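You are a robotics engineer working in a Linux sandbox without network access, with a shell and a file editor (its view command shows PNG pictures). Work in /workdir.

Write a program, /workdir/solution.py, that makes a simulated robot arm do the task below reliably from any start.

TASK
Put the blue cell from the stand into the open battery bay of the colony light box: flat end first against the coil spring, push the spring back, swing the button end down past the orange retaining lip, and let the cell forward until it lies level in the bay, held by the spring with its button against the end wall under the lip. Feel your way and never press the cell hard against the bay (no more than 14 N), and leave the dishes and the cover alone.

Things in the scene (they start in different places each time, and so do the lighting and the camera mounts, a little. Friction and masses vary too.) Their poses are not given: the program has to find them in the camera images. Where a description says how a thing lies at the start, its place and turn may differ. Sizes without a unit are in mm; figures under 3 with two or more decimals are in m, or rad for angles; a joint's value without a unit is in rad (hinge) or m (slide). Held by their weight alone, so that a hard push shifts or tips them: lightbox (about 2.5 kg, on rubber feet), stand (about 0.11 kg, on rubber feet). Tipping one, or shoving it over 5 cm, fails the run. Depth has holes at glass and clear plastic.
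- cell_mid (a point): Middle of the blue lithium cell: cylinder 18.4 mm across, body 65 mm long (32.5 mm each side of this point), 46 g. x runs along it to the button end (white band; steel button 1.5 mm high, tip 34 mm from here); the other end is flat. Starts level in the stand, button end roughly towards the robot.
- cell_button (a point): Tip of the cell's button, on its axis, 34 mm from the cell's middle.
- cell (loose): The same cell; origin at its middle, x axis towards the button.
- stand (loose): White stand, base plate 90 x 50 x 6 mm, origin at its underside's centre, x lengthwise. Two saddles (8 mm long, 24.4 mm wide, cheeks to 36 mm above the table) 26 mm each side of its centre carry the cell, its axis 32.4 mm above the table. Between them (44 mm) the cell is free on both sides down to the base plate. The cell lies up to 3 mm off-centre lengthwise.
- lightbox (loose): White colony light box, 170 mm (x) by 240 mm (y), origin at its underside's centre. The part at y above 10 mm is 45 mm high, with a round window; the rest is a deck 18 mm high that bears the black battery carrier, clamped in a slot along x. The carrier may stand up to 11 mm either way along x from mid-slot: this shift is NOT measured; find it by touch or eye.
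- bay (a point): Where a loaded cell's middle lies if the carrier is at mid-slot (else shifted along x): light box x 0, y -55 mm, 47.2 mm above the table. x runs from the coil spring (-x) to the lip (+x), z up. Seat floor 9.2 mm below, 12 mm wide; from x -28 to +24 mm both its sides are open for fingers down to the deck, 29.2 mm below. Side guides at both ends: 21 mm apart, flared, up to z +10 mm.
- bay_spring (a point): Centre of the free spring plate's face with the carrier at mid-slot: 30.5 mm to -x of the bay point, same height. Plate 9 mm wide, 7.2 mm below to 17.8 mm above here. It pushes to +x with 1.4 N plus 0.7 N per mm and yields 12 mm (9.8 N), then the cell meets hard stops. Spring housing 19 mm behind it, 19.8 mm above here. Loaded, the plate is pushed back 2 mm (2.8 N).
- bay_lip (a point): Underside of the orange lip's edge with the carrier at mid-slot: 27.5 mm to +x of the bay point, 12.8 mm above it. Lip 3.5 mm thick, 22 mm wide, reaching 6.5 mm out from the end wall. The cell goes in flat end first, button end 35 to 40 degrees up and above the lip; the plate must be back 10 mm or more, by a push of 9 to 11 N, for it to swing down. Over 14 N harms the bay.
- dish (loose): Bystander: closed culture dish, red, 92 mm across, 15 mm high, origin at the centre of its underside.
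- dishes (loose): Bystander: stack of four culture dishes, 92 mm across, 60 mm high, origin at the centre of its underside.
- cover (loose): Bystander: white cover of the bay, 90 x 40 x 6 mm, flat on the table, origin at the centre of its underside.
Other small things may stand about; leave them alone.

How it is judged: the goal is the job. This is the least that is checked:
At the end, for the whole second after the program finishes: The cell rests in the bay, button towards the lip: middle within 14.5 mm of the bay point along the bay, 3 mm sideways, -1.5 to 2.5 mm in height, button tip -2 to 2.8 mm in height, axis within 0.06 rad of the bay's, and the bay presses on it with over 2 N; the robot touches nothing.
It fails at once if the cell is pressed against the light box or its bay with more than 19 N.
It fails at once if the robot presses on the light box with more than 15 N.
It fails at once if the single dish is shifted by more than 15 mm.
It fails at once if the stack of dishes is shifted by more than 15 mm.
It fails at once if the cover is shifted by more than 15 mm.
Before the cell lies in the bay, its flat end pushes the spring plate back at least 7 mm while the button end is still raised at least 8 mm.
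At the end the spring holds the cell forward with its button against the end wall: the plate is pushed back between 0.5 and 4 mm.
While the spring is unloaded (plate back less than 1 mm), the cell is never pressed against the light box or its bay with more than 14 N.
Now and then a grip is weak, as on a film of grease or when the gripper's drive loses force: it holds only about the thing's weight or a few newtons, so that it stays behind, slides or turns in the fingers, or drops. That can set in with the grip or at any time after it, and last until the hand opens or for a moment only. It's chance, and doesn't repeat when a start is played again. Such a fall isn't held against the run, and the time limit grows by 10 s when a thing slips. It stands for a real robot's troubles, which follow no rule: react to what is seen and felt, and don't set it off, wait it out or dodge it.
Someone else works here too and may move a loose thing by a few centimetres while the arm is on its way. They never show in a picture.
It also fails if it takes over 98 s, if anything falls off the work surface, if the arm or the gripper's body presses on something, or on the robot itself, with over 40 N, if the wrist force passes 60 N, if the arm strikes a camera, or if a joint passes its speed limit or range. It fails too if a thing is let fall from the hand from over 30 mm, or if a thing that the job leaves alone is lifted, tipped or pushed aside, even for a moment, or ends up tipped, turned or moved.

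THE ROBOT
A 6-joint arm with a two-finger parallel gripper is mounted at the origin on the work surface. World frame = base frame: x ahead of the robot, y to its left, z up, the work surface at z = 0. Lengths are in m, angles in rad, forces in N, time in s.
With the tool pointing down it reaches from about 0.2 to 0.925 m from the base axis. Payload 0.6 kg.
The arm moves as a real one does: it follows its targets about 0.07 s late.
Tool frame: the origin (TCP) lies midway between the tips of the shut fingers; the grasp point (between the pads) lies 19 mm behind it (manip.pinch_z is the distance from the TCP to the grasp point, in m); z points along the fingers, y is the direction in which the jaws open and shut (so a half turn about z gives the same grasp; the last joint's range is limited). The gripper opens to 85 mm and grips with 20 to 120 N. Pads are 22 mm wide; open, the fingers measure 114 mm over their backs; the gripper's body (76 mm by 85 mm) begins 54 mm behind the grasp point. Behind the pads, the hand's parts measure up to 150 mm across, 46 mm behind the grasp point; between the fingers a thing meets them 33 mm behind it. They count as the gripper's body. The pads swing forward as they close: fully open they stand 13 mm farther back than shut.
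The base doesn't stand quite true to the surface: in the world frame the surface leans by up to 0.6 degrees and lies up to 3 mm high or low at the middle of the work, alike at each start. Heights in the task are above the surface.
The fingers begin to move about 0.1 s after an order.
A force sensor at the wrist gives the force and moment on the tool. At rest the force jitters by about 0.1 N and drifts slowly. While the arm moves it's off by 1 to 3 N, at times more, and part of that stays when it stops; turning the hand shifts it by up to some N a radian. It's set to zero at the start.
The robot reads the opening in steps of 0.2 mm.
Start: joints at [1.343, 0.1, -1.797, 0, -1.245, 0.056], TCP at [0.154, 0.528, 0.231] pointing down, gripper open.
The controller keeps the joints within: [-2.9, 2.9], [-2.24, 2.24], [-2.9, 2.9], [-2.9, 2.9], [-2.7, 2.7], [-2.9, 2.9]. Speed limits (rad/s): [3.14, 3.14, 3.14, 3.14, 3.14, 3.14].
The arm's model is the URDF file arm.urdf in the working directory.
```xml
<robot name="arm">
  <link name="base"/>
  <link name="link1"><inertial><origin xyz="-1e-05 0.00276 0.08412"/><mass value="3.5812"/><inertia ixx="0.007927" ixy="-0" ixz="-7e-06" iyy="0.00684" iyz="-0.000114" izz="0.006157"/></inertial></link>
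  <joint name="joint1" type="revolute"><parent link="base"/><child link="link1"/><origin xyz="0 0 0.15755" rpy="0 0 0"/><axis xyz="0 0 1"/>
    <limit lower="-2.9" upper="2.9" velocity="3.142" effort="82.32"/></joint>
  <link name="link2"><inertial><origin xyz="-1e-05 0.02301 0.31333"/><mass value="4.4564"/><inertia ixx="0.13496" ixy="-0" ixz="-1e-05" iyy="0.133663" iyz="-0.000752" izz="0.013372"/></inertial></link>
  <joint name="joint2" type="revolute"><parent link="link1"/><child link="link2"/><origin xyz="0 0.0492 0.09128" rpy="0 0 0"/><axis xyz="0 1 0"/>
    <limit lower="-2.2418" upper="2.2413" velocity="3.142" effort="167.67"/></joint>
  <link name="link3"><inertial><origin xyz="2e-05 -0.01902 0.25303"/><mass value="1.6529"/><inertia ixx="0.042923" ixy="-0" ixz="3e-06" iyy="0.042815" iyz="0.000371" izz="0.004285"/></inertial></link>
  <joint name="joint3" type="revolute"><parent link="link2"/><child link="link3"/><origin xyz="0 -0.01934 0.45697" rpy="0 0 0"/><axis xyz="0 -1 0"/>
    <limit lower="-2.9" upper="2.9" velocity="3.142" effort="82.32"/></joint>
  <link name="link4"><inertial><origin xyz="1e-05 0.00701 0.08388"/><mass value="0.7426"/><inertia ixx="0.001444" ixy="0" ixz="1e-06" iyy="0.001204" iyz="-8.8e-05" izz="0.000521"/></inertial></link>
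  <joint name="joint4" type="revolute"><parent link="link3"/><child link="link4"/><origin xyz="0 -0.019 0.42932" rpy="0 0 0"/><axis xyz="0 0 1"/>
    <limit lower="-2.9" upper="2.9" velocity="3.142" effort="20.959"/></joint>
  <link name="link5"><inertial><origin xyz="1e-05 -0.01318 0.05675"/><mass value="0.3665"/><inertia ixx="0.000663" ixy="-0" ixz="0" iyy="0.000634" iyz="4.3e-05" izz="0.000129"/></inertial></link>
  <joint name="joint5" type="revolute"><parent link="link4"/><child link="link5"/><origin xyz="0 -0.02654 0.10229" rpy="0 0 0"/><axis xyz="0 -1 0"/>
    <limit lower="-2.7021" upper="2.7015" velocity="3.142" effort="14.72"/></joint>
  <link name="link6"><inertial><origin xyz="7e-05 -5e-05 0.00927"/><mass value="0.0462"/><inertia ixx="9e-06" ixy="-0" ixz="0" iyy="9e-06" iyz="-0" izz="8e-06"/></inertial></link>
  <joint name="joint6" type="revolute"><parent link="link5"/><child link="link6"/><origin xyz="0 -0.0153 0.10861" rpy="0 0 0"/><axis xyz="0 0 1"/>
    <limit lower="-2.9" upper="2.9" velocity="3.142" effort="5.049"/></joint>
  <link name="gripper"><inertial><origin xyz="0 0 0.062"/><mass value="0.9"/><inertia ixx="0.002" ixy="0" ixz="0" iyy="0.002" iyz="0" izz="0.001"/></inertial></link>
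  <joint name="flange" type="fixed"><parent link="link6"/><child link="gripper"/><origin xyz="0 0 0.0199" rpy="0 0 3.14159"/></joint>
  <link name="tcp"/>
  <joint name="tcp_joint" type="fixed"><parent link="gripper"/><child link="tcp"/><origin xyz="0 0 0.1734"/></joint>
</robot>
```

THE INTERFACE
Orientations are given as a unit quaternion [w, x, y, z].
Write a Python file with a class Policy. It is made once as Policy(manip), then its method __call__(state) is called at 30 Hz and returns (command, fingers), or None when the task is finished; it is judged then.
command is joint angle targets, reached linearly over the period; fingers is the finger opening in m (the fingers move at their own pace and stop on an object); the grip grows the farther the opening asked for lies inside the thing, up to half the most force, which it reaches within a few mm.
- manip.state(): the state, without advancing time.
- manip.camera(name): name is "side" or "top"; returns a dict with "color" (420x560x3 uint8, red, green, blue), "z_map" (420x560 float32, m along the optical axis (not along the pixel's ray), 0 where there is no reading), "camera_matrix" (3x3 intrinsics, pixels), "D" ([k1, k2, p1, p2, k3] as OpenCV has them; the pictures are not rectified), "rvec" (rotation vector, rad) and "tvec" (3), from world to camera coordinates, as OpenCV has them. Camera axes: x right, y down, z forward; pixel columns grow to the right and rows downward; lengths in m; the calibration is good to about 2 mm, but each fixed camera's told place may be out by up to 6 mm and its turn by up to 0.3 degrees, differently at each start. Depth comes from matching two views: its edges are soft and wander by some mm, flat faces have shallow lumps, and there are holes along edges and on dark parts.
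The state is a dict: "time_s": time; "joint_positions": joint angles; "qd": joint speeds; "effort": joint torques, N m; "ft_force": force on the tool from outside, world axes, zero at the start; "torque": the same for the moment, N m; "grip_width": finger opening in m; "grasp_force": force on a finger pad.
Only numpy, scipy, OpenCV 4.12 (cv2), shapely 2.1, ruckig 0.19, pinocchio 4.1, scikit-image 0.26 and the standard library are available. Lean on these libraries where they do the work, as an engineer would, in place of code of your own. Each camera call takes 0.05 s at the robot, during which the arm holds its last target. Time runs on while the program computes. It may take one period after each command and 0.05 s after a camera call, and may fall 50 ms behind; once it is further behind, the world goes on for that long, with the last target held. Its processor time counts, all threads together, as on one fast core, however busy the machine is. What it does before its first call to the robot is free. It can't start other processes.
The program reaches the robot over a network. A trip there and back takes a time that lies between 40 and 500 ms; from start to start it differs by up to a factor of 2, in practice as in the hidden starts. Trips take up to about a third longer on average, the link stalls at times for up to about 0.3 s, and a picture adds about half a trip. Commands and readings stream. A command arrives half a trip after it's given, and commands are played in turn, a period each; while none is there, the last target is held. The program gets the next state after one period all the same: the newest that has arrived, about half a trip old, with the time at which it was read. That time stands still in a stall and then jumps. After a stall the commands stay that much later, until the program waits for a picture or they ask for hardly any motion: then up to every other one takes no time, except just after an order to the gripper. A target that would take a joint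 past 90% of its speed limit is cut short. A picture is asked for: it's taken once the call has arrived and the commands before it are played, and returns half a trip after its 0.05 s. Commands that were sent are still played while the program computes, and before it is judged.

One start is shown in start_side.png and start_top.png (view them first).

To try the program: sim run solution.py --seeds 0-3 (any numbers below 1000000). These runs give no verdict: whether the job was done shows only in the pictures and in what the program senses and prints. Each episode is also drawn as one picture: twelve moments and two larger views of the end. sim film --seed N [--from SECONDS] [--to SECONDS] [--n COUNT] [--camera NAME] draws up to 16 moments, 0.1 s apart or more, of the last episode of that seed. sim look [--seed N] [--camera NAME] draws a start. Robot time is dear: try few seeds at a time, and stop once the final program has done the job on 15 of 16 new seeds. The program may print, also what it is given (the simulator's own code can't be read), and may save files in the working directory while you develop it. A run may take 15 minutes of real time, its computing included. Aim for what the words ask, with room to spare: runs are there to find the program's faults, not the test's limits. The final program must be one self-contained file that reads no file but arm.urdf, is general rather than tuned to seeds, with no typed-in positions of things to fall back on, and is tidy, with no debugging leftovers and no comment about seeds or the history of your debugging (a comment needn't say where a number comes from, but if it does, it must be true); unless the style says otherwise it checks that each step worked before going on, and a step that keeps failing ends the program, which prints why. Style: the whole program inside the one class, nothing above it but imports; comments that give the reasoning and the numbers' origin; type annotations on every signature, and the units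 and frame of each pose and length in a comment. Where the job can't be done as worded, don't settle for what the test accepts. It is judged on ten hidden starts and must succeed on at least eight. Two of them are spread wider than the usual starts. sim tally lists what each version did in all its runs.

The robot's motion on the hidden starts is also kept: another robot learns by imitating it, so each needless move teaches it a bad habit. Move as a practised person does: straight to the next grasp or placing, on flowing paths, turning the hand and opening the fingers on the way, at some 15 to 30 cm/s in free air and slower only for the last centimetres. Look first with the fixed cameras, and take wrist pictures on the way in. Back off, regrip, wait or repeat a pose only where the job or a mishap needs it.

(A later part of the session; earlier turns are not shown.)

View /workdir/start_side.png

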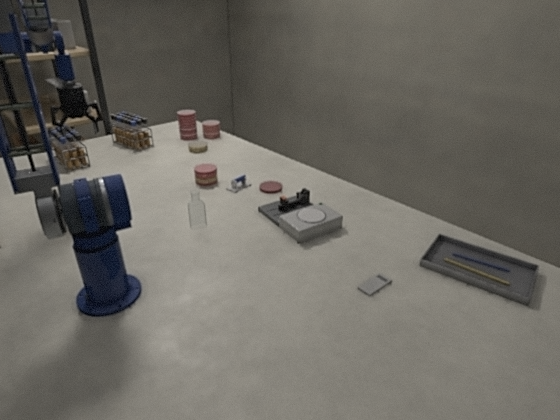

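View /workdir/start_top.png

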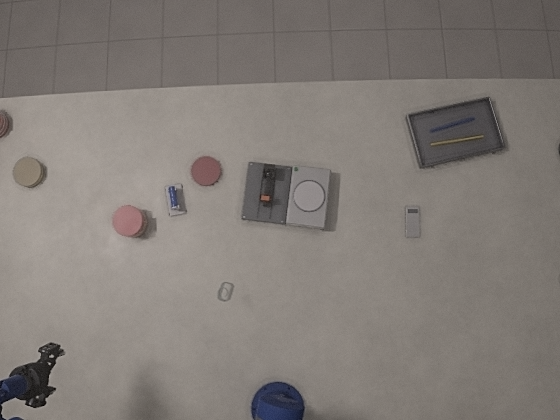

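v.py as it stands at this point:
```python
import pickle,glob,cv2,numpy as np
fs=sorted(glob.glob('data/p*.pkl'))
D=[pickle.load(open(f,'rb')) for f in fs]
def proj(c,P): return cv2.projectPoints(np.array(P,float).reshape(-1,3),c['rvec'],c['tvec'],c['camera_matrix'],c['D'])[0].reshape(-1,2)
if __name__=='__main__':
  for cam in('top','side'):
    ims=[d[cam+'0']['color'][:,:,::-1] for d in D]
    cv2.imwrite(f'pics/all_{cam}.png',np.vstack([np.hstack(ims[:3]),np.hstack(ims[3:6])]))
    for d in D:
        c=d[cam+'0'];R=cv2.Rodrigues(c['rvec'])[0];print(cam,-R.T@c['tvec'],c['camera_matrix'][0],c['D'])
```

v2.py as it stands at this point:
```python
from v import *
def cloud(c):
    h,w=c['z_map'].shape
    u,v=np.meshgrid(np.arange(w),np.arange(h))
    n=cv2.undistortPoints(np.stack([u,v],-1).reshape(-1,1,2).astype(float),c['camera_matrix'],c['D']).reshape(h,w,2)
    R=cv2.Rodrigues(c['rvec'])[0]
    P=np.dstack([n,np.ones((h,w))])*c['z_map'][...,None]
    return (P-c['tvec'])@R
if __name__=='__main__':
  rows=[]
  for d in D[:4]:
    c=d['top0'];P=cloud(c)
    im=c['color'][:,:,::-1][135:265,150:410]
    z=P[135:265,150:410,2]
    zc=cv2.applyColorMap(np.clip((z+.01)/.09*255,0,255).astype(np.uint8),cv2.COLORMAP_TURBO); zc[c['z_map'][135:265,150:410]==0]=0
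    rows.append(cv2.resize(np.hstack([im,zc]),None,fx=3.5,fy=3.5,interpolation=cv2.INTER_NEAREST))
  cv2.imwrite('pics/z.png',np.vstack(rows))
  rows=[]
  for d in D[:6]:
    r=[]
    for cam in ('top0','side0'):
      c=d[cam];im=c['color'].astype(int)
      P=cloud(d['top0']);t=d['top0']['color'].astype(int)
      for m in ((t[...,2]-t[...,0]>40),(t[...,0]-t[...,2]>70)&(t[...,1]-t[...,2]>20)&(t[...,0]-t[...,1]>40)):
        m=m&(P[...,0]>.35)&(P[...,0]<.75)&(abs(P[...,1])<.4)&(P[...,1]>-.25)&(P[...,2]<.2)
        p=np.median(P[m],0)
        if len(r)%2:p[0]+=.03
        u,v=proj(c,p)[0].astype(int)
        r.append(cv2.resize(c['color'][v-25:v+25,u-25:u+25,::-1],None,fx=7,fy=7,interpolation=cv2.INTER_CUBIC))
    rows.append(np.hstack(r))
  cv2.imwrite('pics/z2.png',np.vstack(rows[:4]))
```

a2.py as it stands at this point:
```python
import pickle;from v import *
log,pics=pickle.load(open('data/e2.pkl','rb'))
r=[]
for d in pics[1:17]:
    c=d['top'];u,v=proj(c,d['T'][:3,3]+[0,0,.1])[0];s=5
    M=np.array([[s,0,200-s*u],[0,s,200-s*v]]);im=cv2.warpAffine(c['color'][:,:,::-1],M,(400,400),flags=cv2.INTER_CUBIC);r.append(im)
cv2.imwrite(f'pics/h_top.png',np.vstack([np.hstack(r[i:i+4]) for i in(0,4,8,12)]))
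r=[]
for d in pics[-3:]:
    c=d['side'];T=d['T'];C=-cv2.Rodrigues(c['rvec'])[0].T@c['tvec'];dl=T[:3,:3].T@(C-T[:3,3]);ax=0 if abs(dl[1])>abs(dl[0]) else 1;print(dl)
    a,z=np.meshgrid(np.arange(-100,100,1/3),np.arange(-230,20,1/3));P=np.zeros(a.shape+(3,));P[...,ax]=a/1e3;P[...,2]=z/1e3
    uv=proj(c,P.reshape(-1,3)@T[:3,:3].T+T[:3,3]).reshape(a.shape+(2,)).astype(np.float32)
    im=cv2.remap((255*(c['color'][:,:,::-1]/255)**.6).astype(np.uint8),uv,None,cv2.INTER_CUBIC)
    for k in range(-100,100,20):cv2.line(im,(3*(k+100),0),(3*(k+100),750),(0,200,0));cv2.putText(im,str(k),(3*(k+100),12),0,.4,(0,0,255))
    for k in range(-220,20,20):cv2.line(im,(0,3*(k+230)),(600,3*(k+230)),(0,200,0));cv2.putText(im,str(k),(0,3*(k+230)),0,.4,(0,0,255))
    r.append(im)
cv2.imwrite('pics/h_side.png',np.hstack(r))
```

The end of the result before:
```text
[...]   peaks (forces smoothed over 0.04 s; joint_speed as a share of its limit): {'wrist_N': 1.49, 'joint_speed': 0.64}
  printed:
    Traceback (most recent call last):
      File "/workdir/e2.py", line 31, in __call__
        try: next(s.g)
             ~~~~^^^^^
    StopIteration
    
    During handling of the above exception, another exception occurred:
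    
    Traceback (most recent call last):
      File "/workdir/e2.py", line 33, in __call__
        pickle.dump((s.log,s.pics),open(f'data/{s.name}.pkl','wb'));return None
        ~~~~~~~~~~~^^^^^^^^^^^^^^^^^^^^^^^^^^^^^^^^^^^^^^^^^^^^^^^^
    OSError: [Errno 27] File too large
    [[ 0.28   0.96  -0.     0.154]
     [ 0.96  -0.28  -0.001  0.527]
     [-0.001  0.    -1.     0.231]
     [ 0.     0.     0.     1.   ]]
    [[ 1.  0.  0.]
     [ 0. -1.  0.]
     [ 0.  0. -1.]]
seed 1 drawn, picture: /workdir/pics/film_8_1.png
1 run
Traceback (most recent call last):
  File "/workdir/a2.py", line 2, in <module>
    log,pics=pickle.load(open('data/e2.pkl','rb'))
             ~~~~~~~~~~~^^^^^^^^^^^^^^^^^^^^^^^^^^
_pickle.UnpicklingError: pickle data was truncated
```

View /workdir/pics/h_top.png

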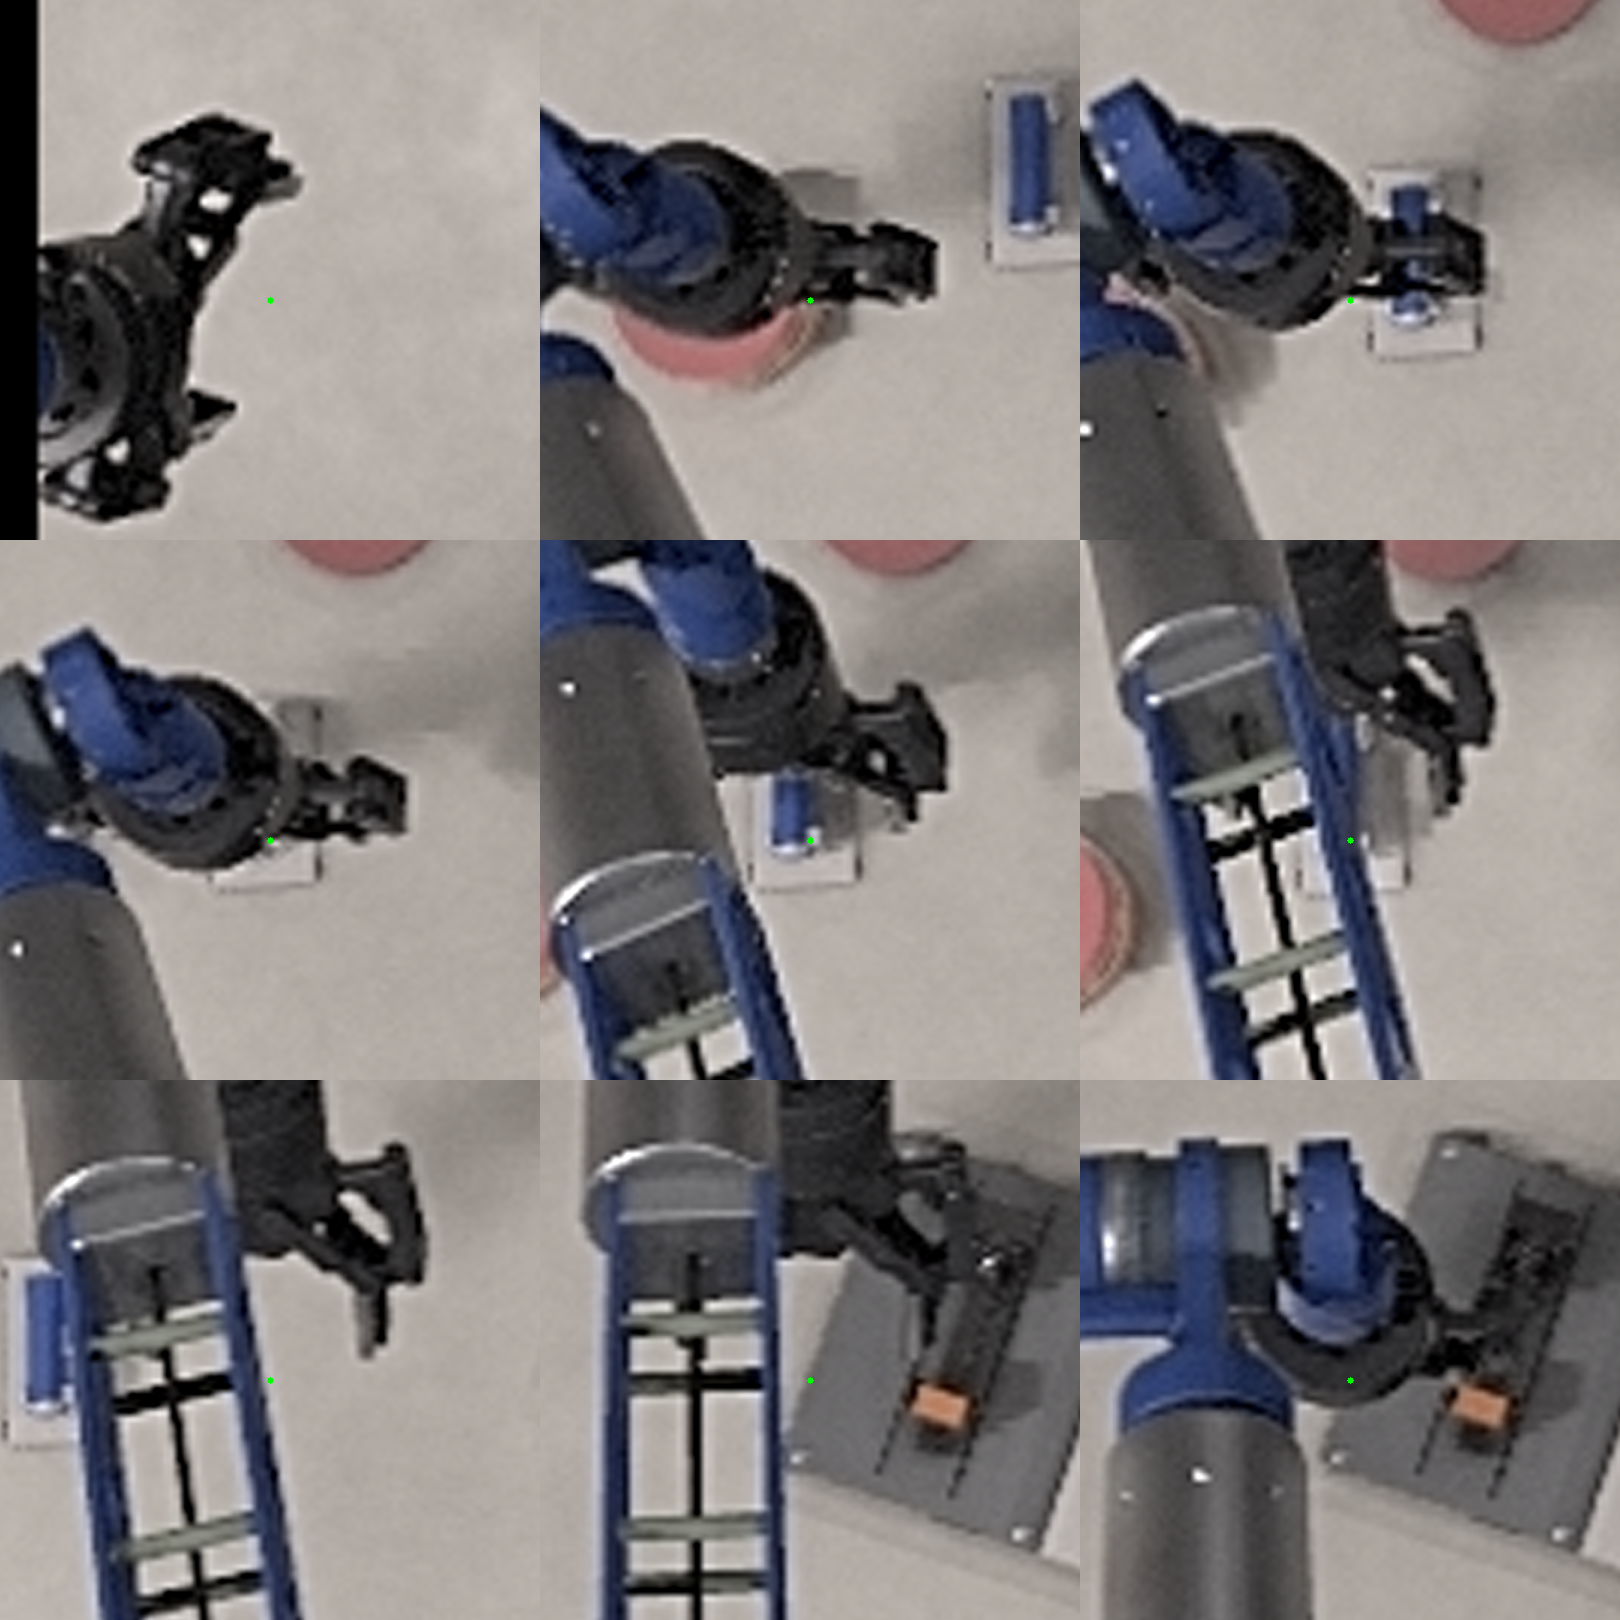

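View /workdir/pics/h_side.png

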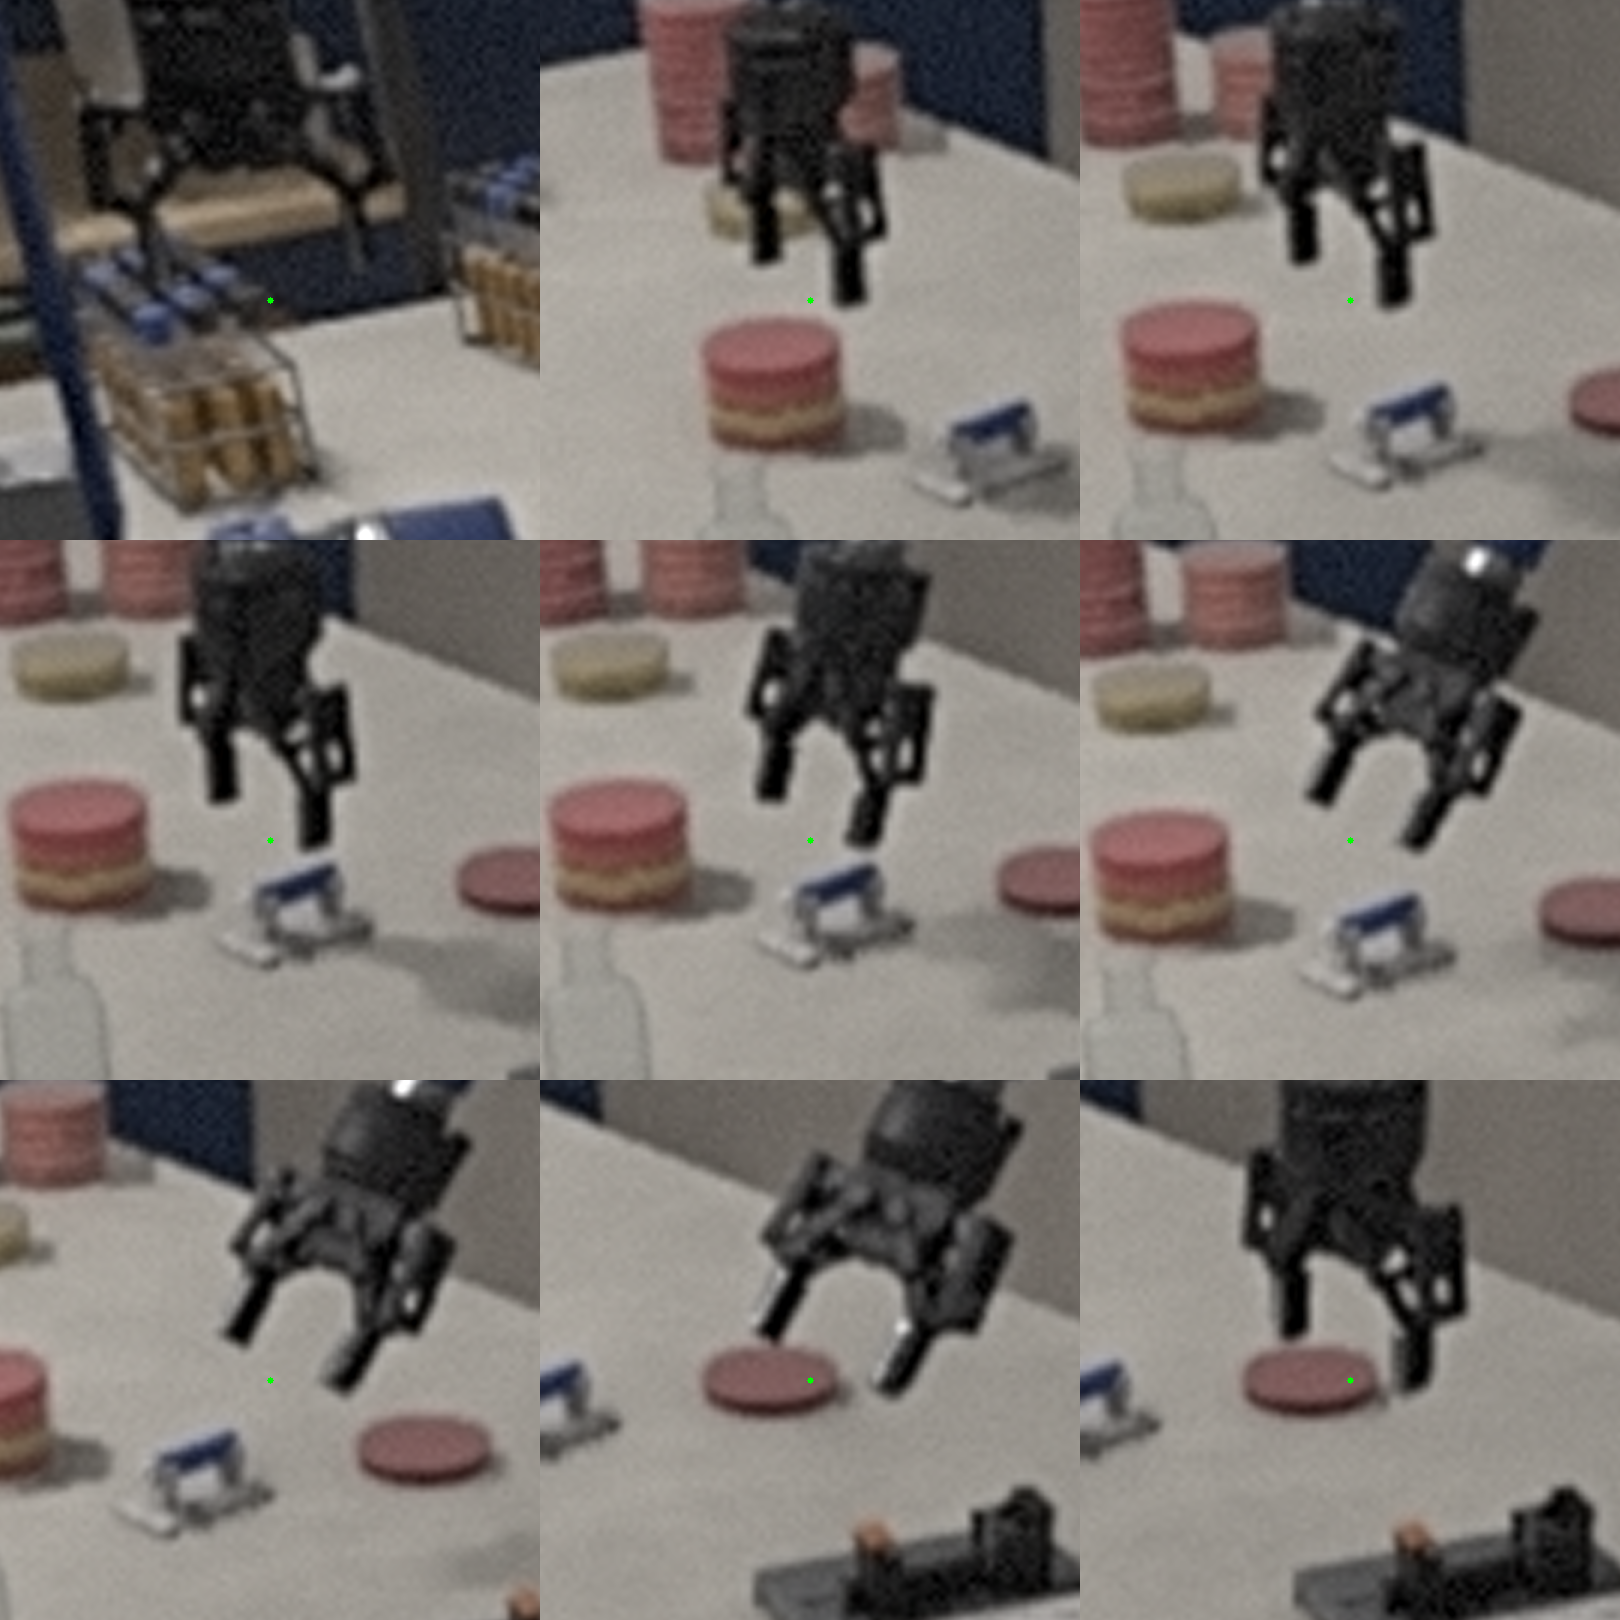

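```bash
cd /workdir; ls -la data/e2.pkl; python3 - <<'E'
import pickle
u=pickle._Unpickler(open('data/e2.pkl','rb'))
try:u.load()
except Exception as e:print(e)
pics=[v for v in u.memo.values() if isinstance(v,dict) and 'Tc' in v and 'top' in v]
print(len(pics));pickle.dump(([],pics),open('data/e2b.pkl','wb'))
E
sed -i 's/e2.pkl/e2b.pkl/; s/pics\[-3:\]/pics[-2:]/' a2.py; python3 a2.py
```

View /workdir/pics/h_top.png

View /workdir/pics/h_side.png

```text
-rw-r--r-- 1 agent agent 67108864 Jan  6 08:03 data/e2.pkl

20
[ 0.00939379  0.49851051 -0.35644976]
[ 0.498502    0.00074688 -0.35652612]
```

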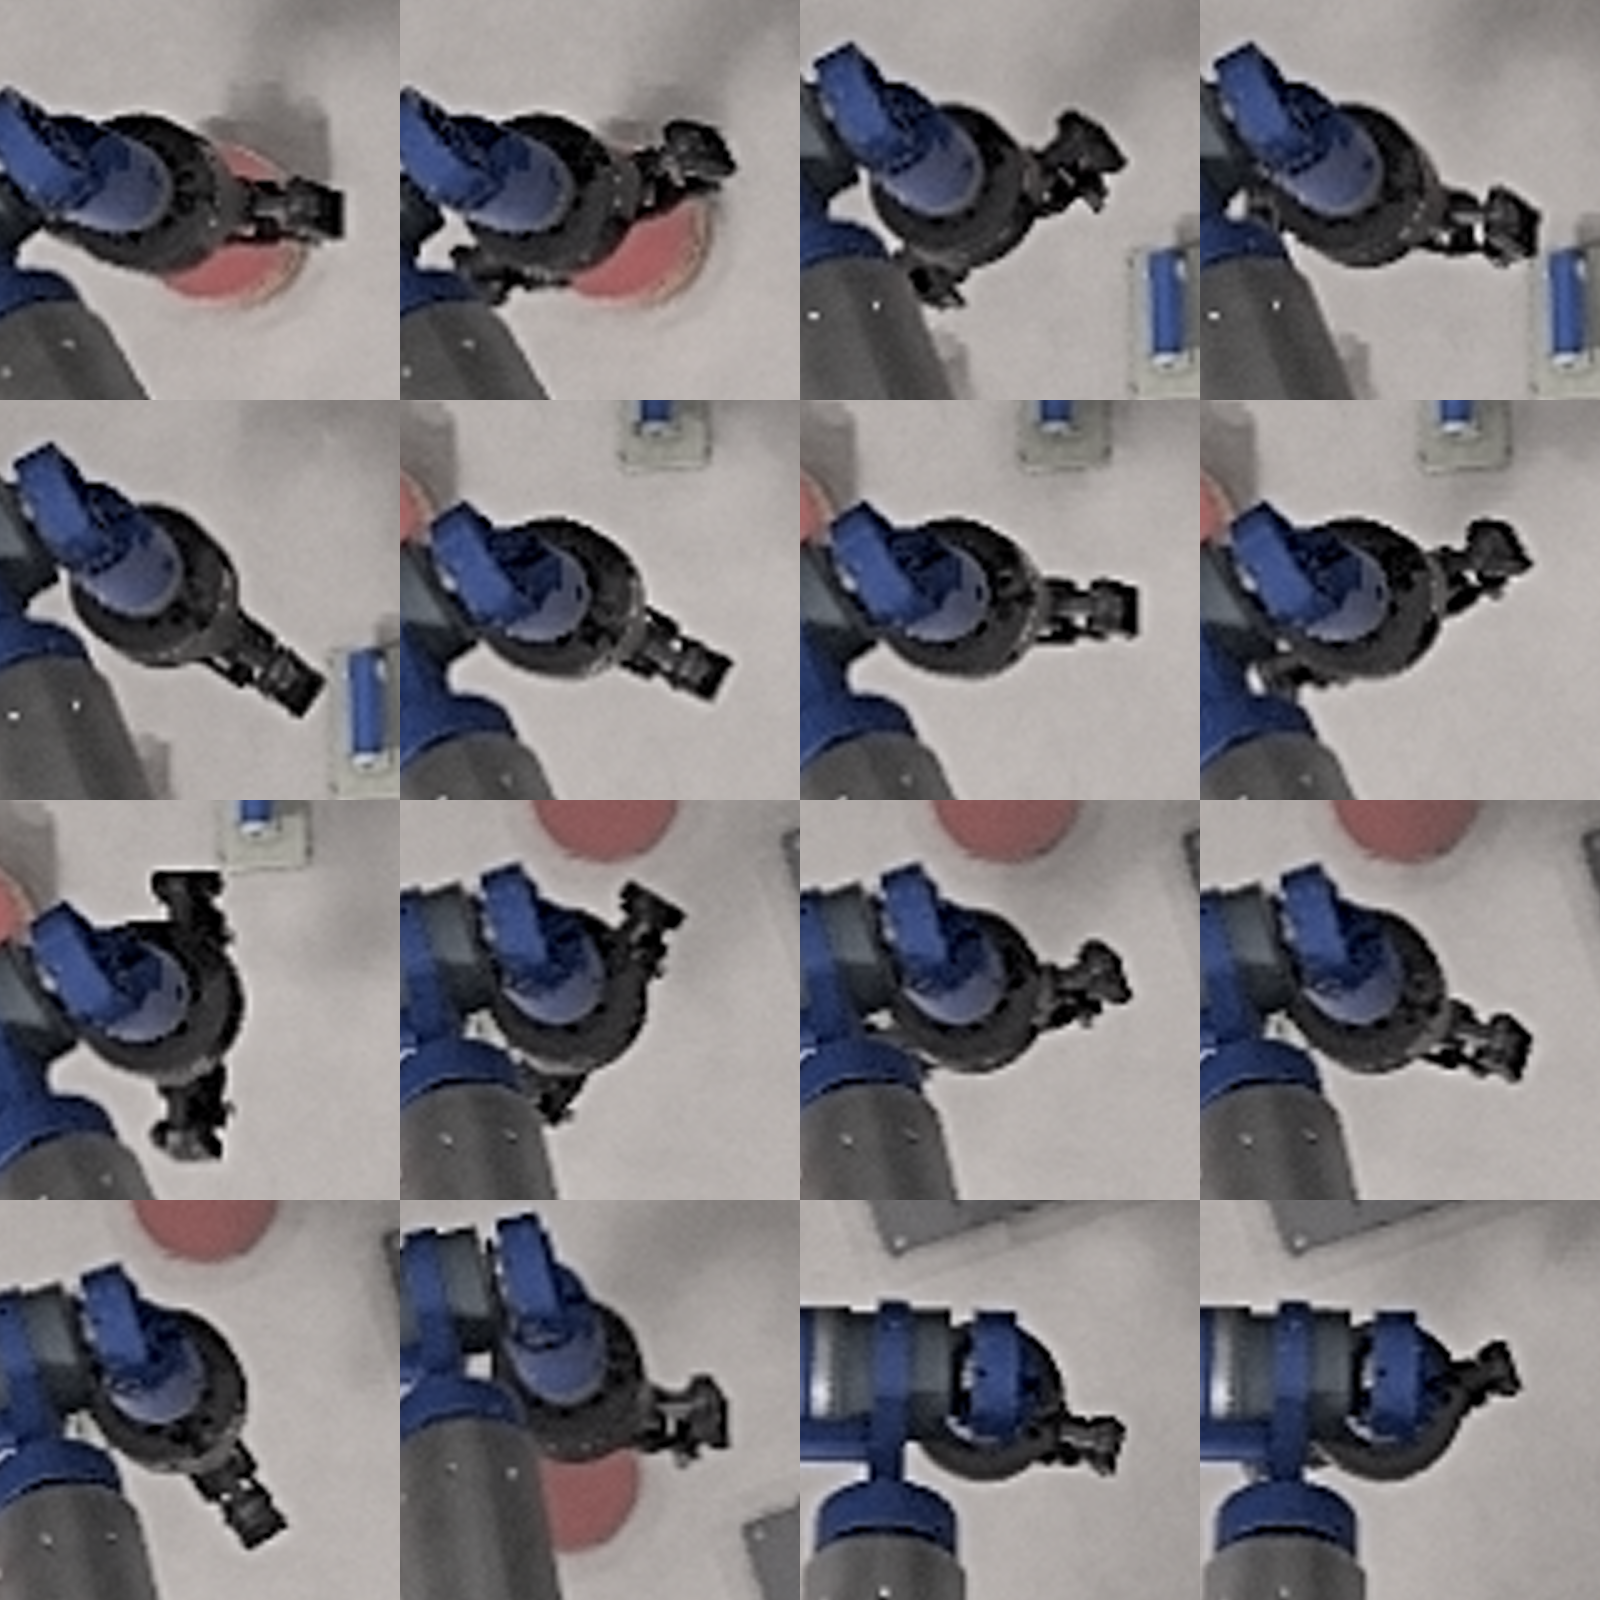

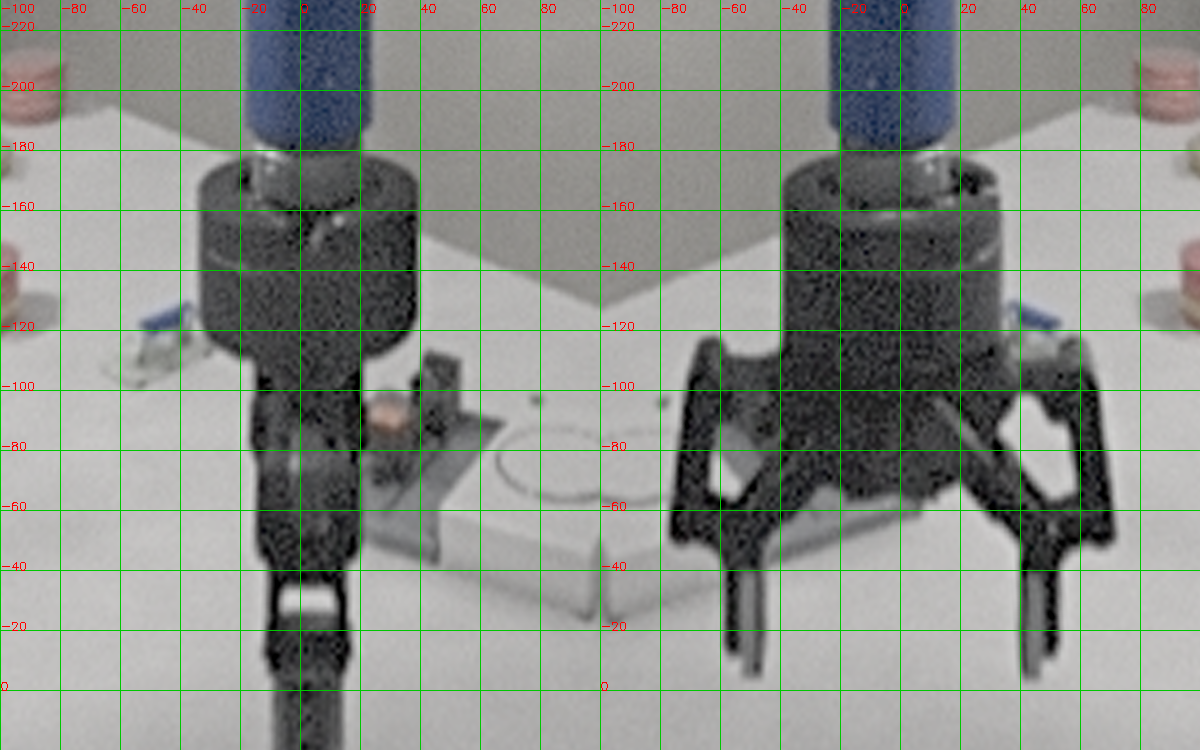

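```bash
cd /workdir; cat > fit.py <<'E'
import pickle,cv2,numpy as np,shapely,sys
from scipy.spatial.transform import Rotation as Rot
from scipy.ndimage import map_coordinates
from scipy.optimize import least_squares
from v import D
from v2 import cloud
S=np.eye(4);S[:3,:3]=Rot.from_rotvec([-0.0003,-0.0089,0]).as_matrix();S[:3,3]=[0,0,-0.00694]
Si=np.linalg.inv(S)
def level(c):
    R=cv2.Rodrigues(c['rvec'])[0];C=np.eye(4);C[:3,:3]=R.T;C[:3,3]=-R.T@c['tvec'];C=Si@C
    P=cloud(c)[::2,::2][c['z_map'][::2,::2]>0];P=P@Si[:3,:3].T+Si[:3,3]
    P=P[(P[:,0]>.2)&(P[:,0]<.8)&(abs(P[:,1])<.6)&(abs(P[:,2])<.03)]
    A=np.c_[P[:,:2]-[.55,.1],np.ones(len(P))];k=np.ones(len(P),bool)
    for t in(.012,.008,.007,.007):
        a=np.linalg.lstsq(A[k],P[k,2],rcond=None)[0];k=abs(A@a-P[:,2])<t
    L=np.eye(4);L[:3,:3]=Rot.from_rotvec([-a[1],a[0],0]).as_matrix();L[:3,3]=np.array([.55,.1,0])-L[:3,:3]@[.55,.1,a[2]]
    return L@C,a
def pr(c,C,P):
    p=(P-C[:3,3])@C[:3,:3];n=p[:,:2]/p[:,2:];n=n*(1+c['D'][0]*(n**2).sum(1,keepdims=True));K=c['camera_matrix'];return n*K[0,0]+K[:2,2]
def pieces(m):
    a=np.linspace(0,2*np.pi,40,endpoint=False)
    cyl=lambda r,z0,z1:np.array([(r*np.cos(t),r*np.sin(t),z) for t in a for z in(z0,z1)])
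    def pri(s,*r):return np.array([(sx*x,s*y,z) for x,y,z in r for sx in(-1,1)])
    use=[cyl(m[0],m[1],m[2])]+[pri(s,(m[3],m[4],-108),(m[3],m[5],-108),(m[6],m[7],-60),(m[6],m[8],-60)) for s in(-1,1)]
    oth=[cyl(27,-170,-300)]+[pri(s,(21,0,-130),(21,44,-125),(21,56,-58),(21,0,-75)) for s in(-1,1)]+[pri(s,(13,40,-60),(13,57,-60),(13,57,-18),(13,40,-11)) for s in(-1,1)]
    return [u/1e3 for u in use],[u/1e3 for u in oth]
def outline(c,C,T,m):
    use,oth=pieces(m);h=lambda P:shapely.MultiPoint(pr(c,C,P@T[:3,:3].T+T[:3,3])).convex_hull
    U=shapely.union_all([h(p) for p in use]);O=shapely.union_all([h(p) for p in oth]).buffer(1)
    return U,O
def samp(c,U,O):
    pts=[];ns=[]
    for g in shapely.get_parts(shapely.orient_polygons(U)):
        s=np.arange(0,g.exterior.length,1.);f=lambda s:shapely.get_coordinates(shapely.line_interpolate_point(g.exterior,s%g.exterior.length))
        p=f(s);t=f(s+1.2)-f(s-1.2);l=np.linalg.norm(t,axis=1);n=np.c_[t[:,1],-t[:,0]]/l[:,None]
        k=(l>2.3)&~shapely.contains_xy(O,*p.T);pts.append(p[k]);ns.append(n[k])
    return np.vstack(pts),np.vstack(ns)
def edges(G,p,n):
    s=np.arange(-2.5,2.6,.25);q=p[:,None]+n[:,None]*s[:,None];v=map_coordinates(G,[q[...,1],q[...,0]],order=1)
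    g=np.diff(v,axis=1);w=np.clip(g-.4*g.max(1,keepdims=True),0,None)+1e-9
    return (w*(s[1:]-.125)).sum(1)/w.sum(1),(v[:,-1]>.7)&(v[:,2]<.5)
def grey(c):
    G=c['color'][...,0].astype(float);return G/np.median(G[120:350,100:450])
def shift(c,C,T,m):
    G=grey(c);p,n=samp(c,*outline(c,C,T,m));sh=np.stack(np.meshgrid(*[np.arange(-7,7.1,1)]*2),-1).reshape(-1,1,2)
    f=lambda q:map_coordinates(np.clip(G,.3,.7),[q[...,1],q[...,0]],order=1)
    d=sh[(f(p+n*1.2+sh)-f(p-n*1.2+sh)).sum(1).argmax(),0]
    for i in range(3):
        e,k=edges(G,p+d,n);d=d+least_squares(lambda x:n[k]@x-e[k],[0,0],loss='cauchy',f_scale=.3).x
    e,k=edges(G,p+d,n);return d,(p+d+n*e[:,None])[k],e[k]
if __name__=='__main__':
  for d in D:print('plane',level(d['top0'])[1].round(4),level(d['top1'])[1].round(4))
  sets=[pickle.load(open(f'data/{f}.pkl','rb'))[1] for f in('e2b','e1')];sets=[sets[0][:18],sets[1][:6]]
  m=np.array([37.5,-168,-130,14,58,67,15,60,75.])
  Cs=[level(s[0]['top'])[0] for s in sets]
  for it in range(3):
    obs=[]
    for j,s in enumerate(sets):
      for d in s:
        T=Si@d['T'];sh,q,e=shift(d['top'],Cs[j],T,m);obs.append((j,d['top'],T,q))
        if it==2:print(j,T[:3,3].round(2),sh.round(2),len(e),np.median(abs(e)).round(2))
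    def cam(j,x):
        L=np.eye(4);L[:3,:3]=Rot.from_rotvec([0,0,x[2]/300]).as_matrix();L[:3,3]=[x[0]/1e3,x[1]/1e3,x[3]/1e3];return L@Cs[j]
    def res(x):
        r=[]
        for j,c,T,q in obs:
            U,_=outline(c,cam(j,x[9+4*j:13+4*j]),T,x[:9]);r.append(shapely.distance(U.boundary,shapely.points(q))*np.where(shapely.contains_xy(U,*q.T),-1,1))
        return np.concatenate(r+[(x[:9]-m)*.1,x[-2:]*.2])
    if it<2:
      x=least_squares(res,np.r_[m,np.zeros(8)+.01],loss='cauchy',f_scale=.3,diff_step=None,max_nfev=15).x;m=x[:9];print(x.round(2));Cs=[cam(j,x[9+4*j:13+4*j]) for j in(0,1)]
  r=[]
  for j,c,T,q in obs[:20]:
    u,v=pr(c,Cs[j],T[None,:3,3]+[0,0,.1])[0];s=4;M=np.array([[s,0,160-s*u],[0,s,160-s*v]]);im=cv2.warpAffine(c['color'][:,:,::-1],M,(320,320),flags=cv2.INTER_CUBIC)
    for a in samp(c,*outline(c,Cs[j],T,m))[0]:cv2.circle(im,tuple(np.rint(M@np.r_[a,1]).astype(int)),1,(0,255,0),-1)
    r.append(im)
  cv2.imwrite(f'pics/h_top.png',np.vstack([np.hstack(r[i:i+5]) for i in(0,5,10,15)]))
E
time python3 fit.py
```

View /workdir/pics/h_top.png

```text
plane [ 0.0003  0.0045 -0.0017] [ 0.0004  0.0046 -0.0017]
plane [ 0.004  -0.0005  0.0002] [ 0.0034 -0.      0.0003]
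plane [0.0001 0.0012 0.0034] [0.0005 0.0007 0.0035]
plane [ 0.0007 -0.0041  0.0036] [-0.0002 -0.0039  0.0037]
plane [-0.0001 -0.0002 -0.002 ] [ 0.0003 -0.0001 -0.002 ]
plane [-0.0018 -0.001  -0.0011] [-0.0018 -0.0011 -0.0011]
[  36.47 -169.87 -126.34   12.31   67.49   55.02   12.46   72.85   66.38
    4.17   -9.93   -0.26   -3.18   -4.84   -2.79    0.96   -2.5 ]
[ 3.6490e+01 -1.6950e+02 -1.2599e+02  1.2630e+01  6.7340e+01  5.1780e+01
  1.2110e+01  7.2910e+01  6.4180e+01  0.0000e+00 -3.0000e-02  2.0000e-02
 -3.7000e-01  6.7000e-01 -5.9000e-01  5.0000e-01 -1.8300e+00]
0 [0.16 0.53 0.24] [-0.15  0.05] 65 0.17
0 [0.5  0.38 0.1 ] [ 0.14 -0.05] 56 0.14
0 [0.5  0.38 0.1 ] [0.18 0.01] 38 0.15
0 [0.62 0.3  0.1 ] [0.17 0.2 ] 32 0.11
0 [0.62 0.3  0.1 ] [-0.03  0.13] 41 0.13
0 [0.62 0.3  0.1 ] [0.08 0.18] 52 0.13
0 [0.45 0.24 0.1 ] [ 0.02 -0.1 ] 57 0.09
0 [0.45 0.24 0.1 ] [-0.23 -0.13] 56 0.16
0 [0.45 0.24 0.1 ] [0.02 0.  ] 41 0.1
0 [0.45 0.24 0.1 ] [-0.   -0.12] 53 0.14
0 [0.55 0.14 0.1 ] [-0.06 -0.07] 35 0.11
0 [0.55 0.14 0.1 ] [-0.01 -0.01] 37 0.11
0 [0.55 0.14 0.1 ] [-0.03  0.08] 46 0.12
0 [0.55 0.14 0.1 ] [-0.06 -0.03] 52 0.11
0 [0.7  0.12 0.1 ] [-0.21 -0.24] 29 0.09
0 [ 0.42 -0.05  0.1 ] [0.18 0.01] 44 0.1
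0 [ 0.42 -0.05  0.1 ] [0.   0.07] 47 0.12
0 [ 0.42 -0.05  0.1 ] [-0.    0.15] 49 0.15
1 [0.16 0.53 0.24] [0.21 0.03] 39 0.17
1 [0.5  0.34 0.1 ] [ 0.02 -0.08] 56 0.12
1 [0.54 0.27 0.1 ] [0.01 0.07] 45 0.11
1 [0.54 0.24 0.07] [-0.13  0.05] 45 0.1
1 [0.54 0.24 0.07] [-0.33 -0.63] 33 0.17
1 [0.54 0.24 0.09] [-0.08 -0.51] 41 0.21

real	0m30.113s
user	0m30.601s
sys	0m6.785s
```

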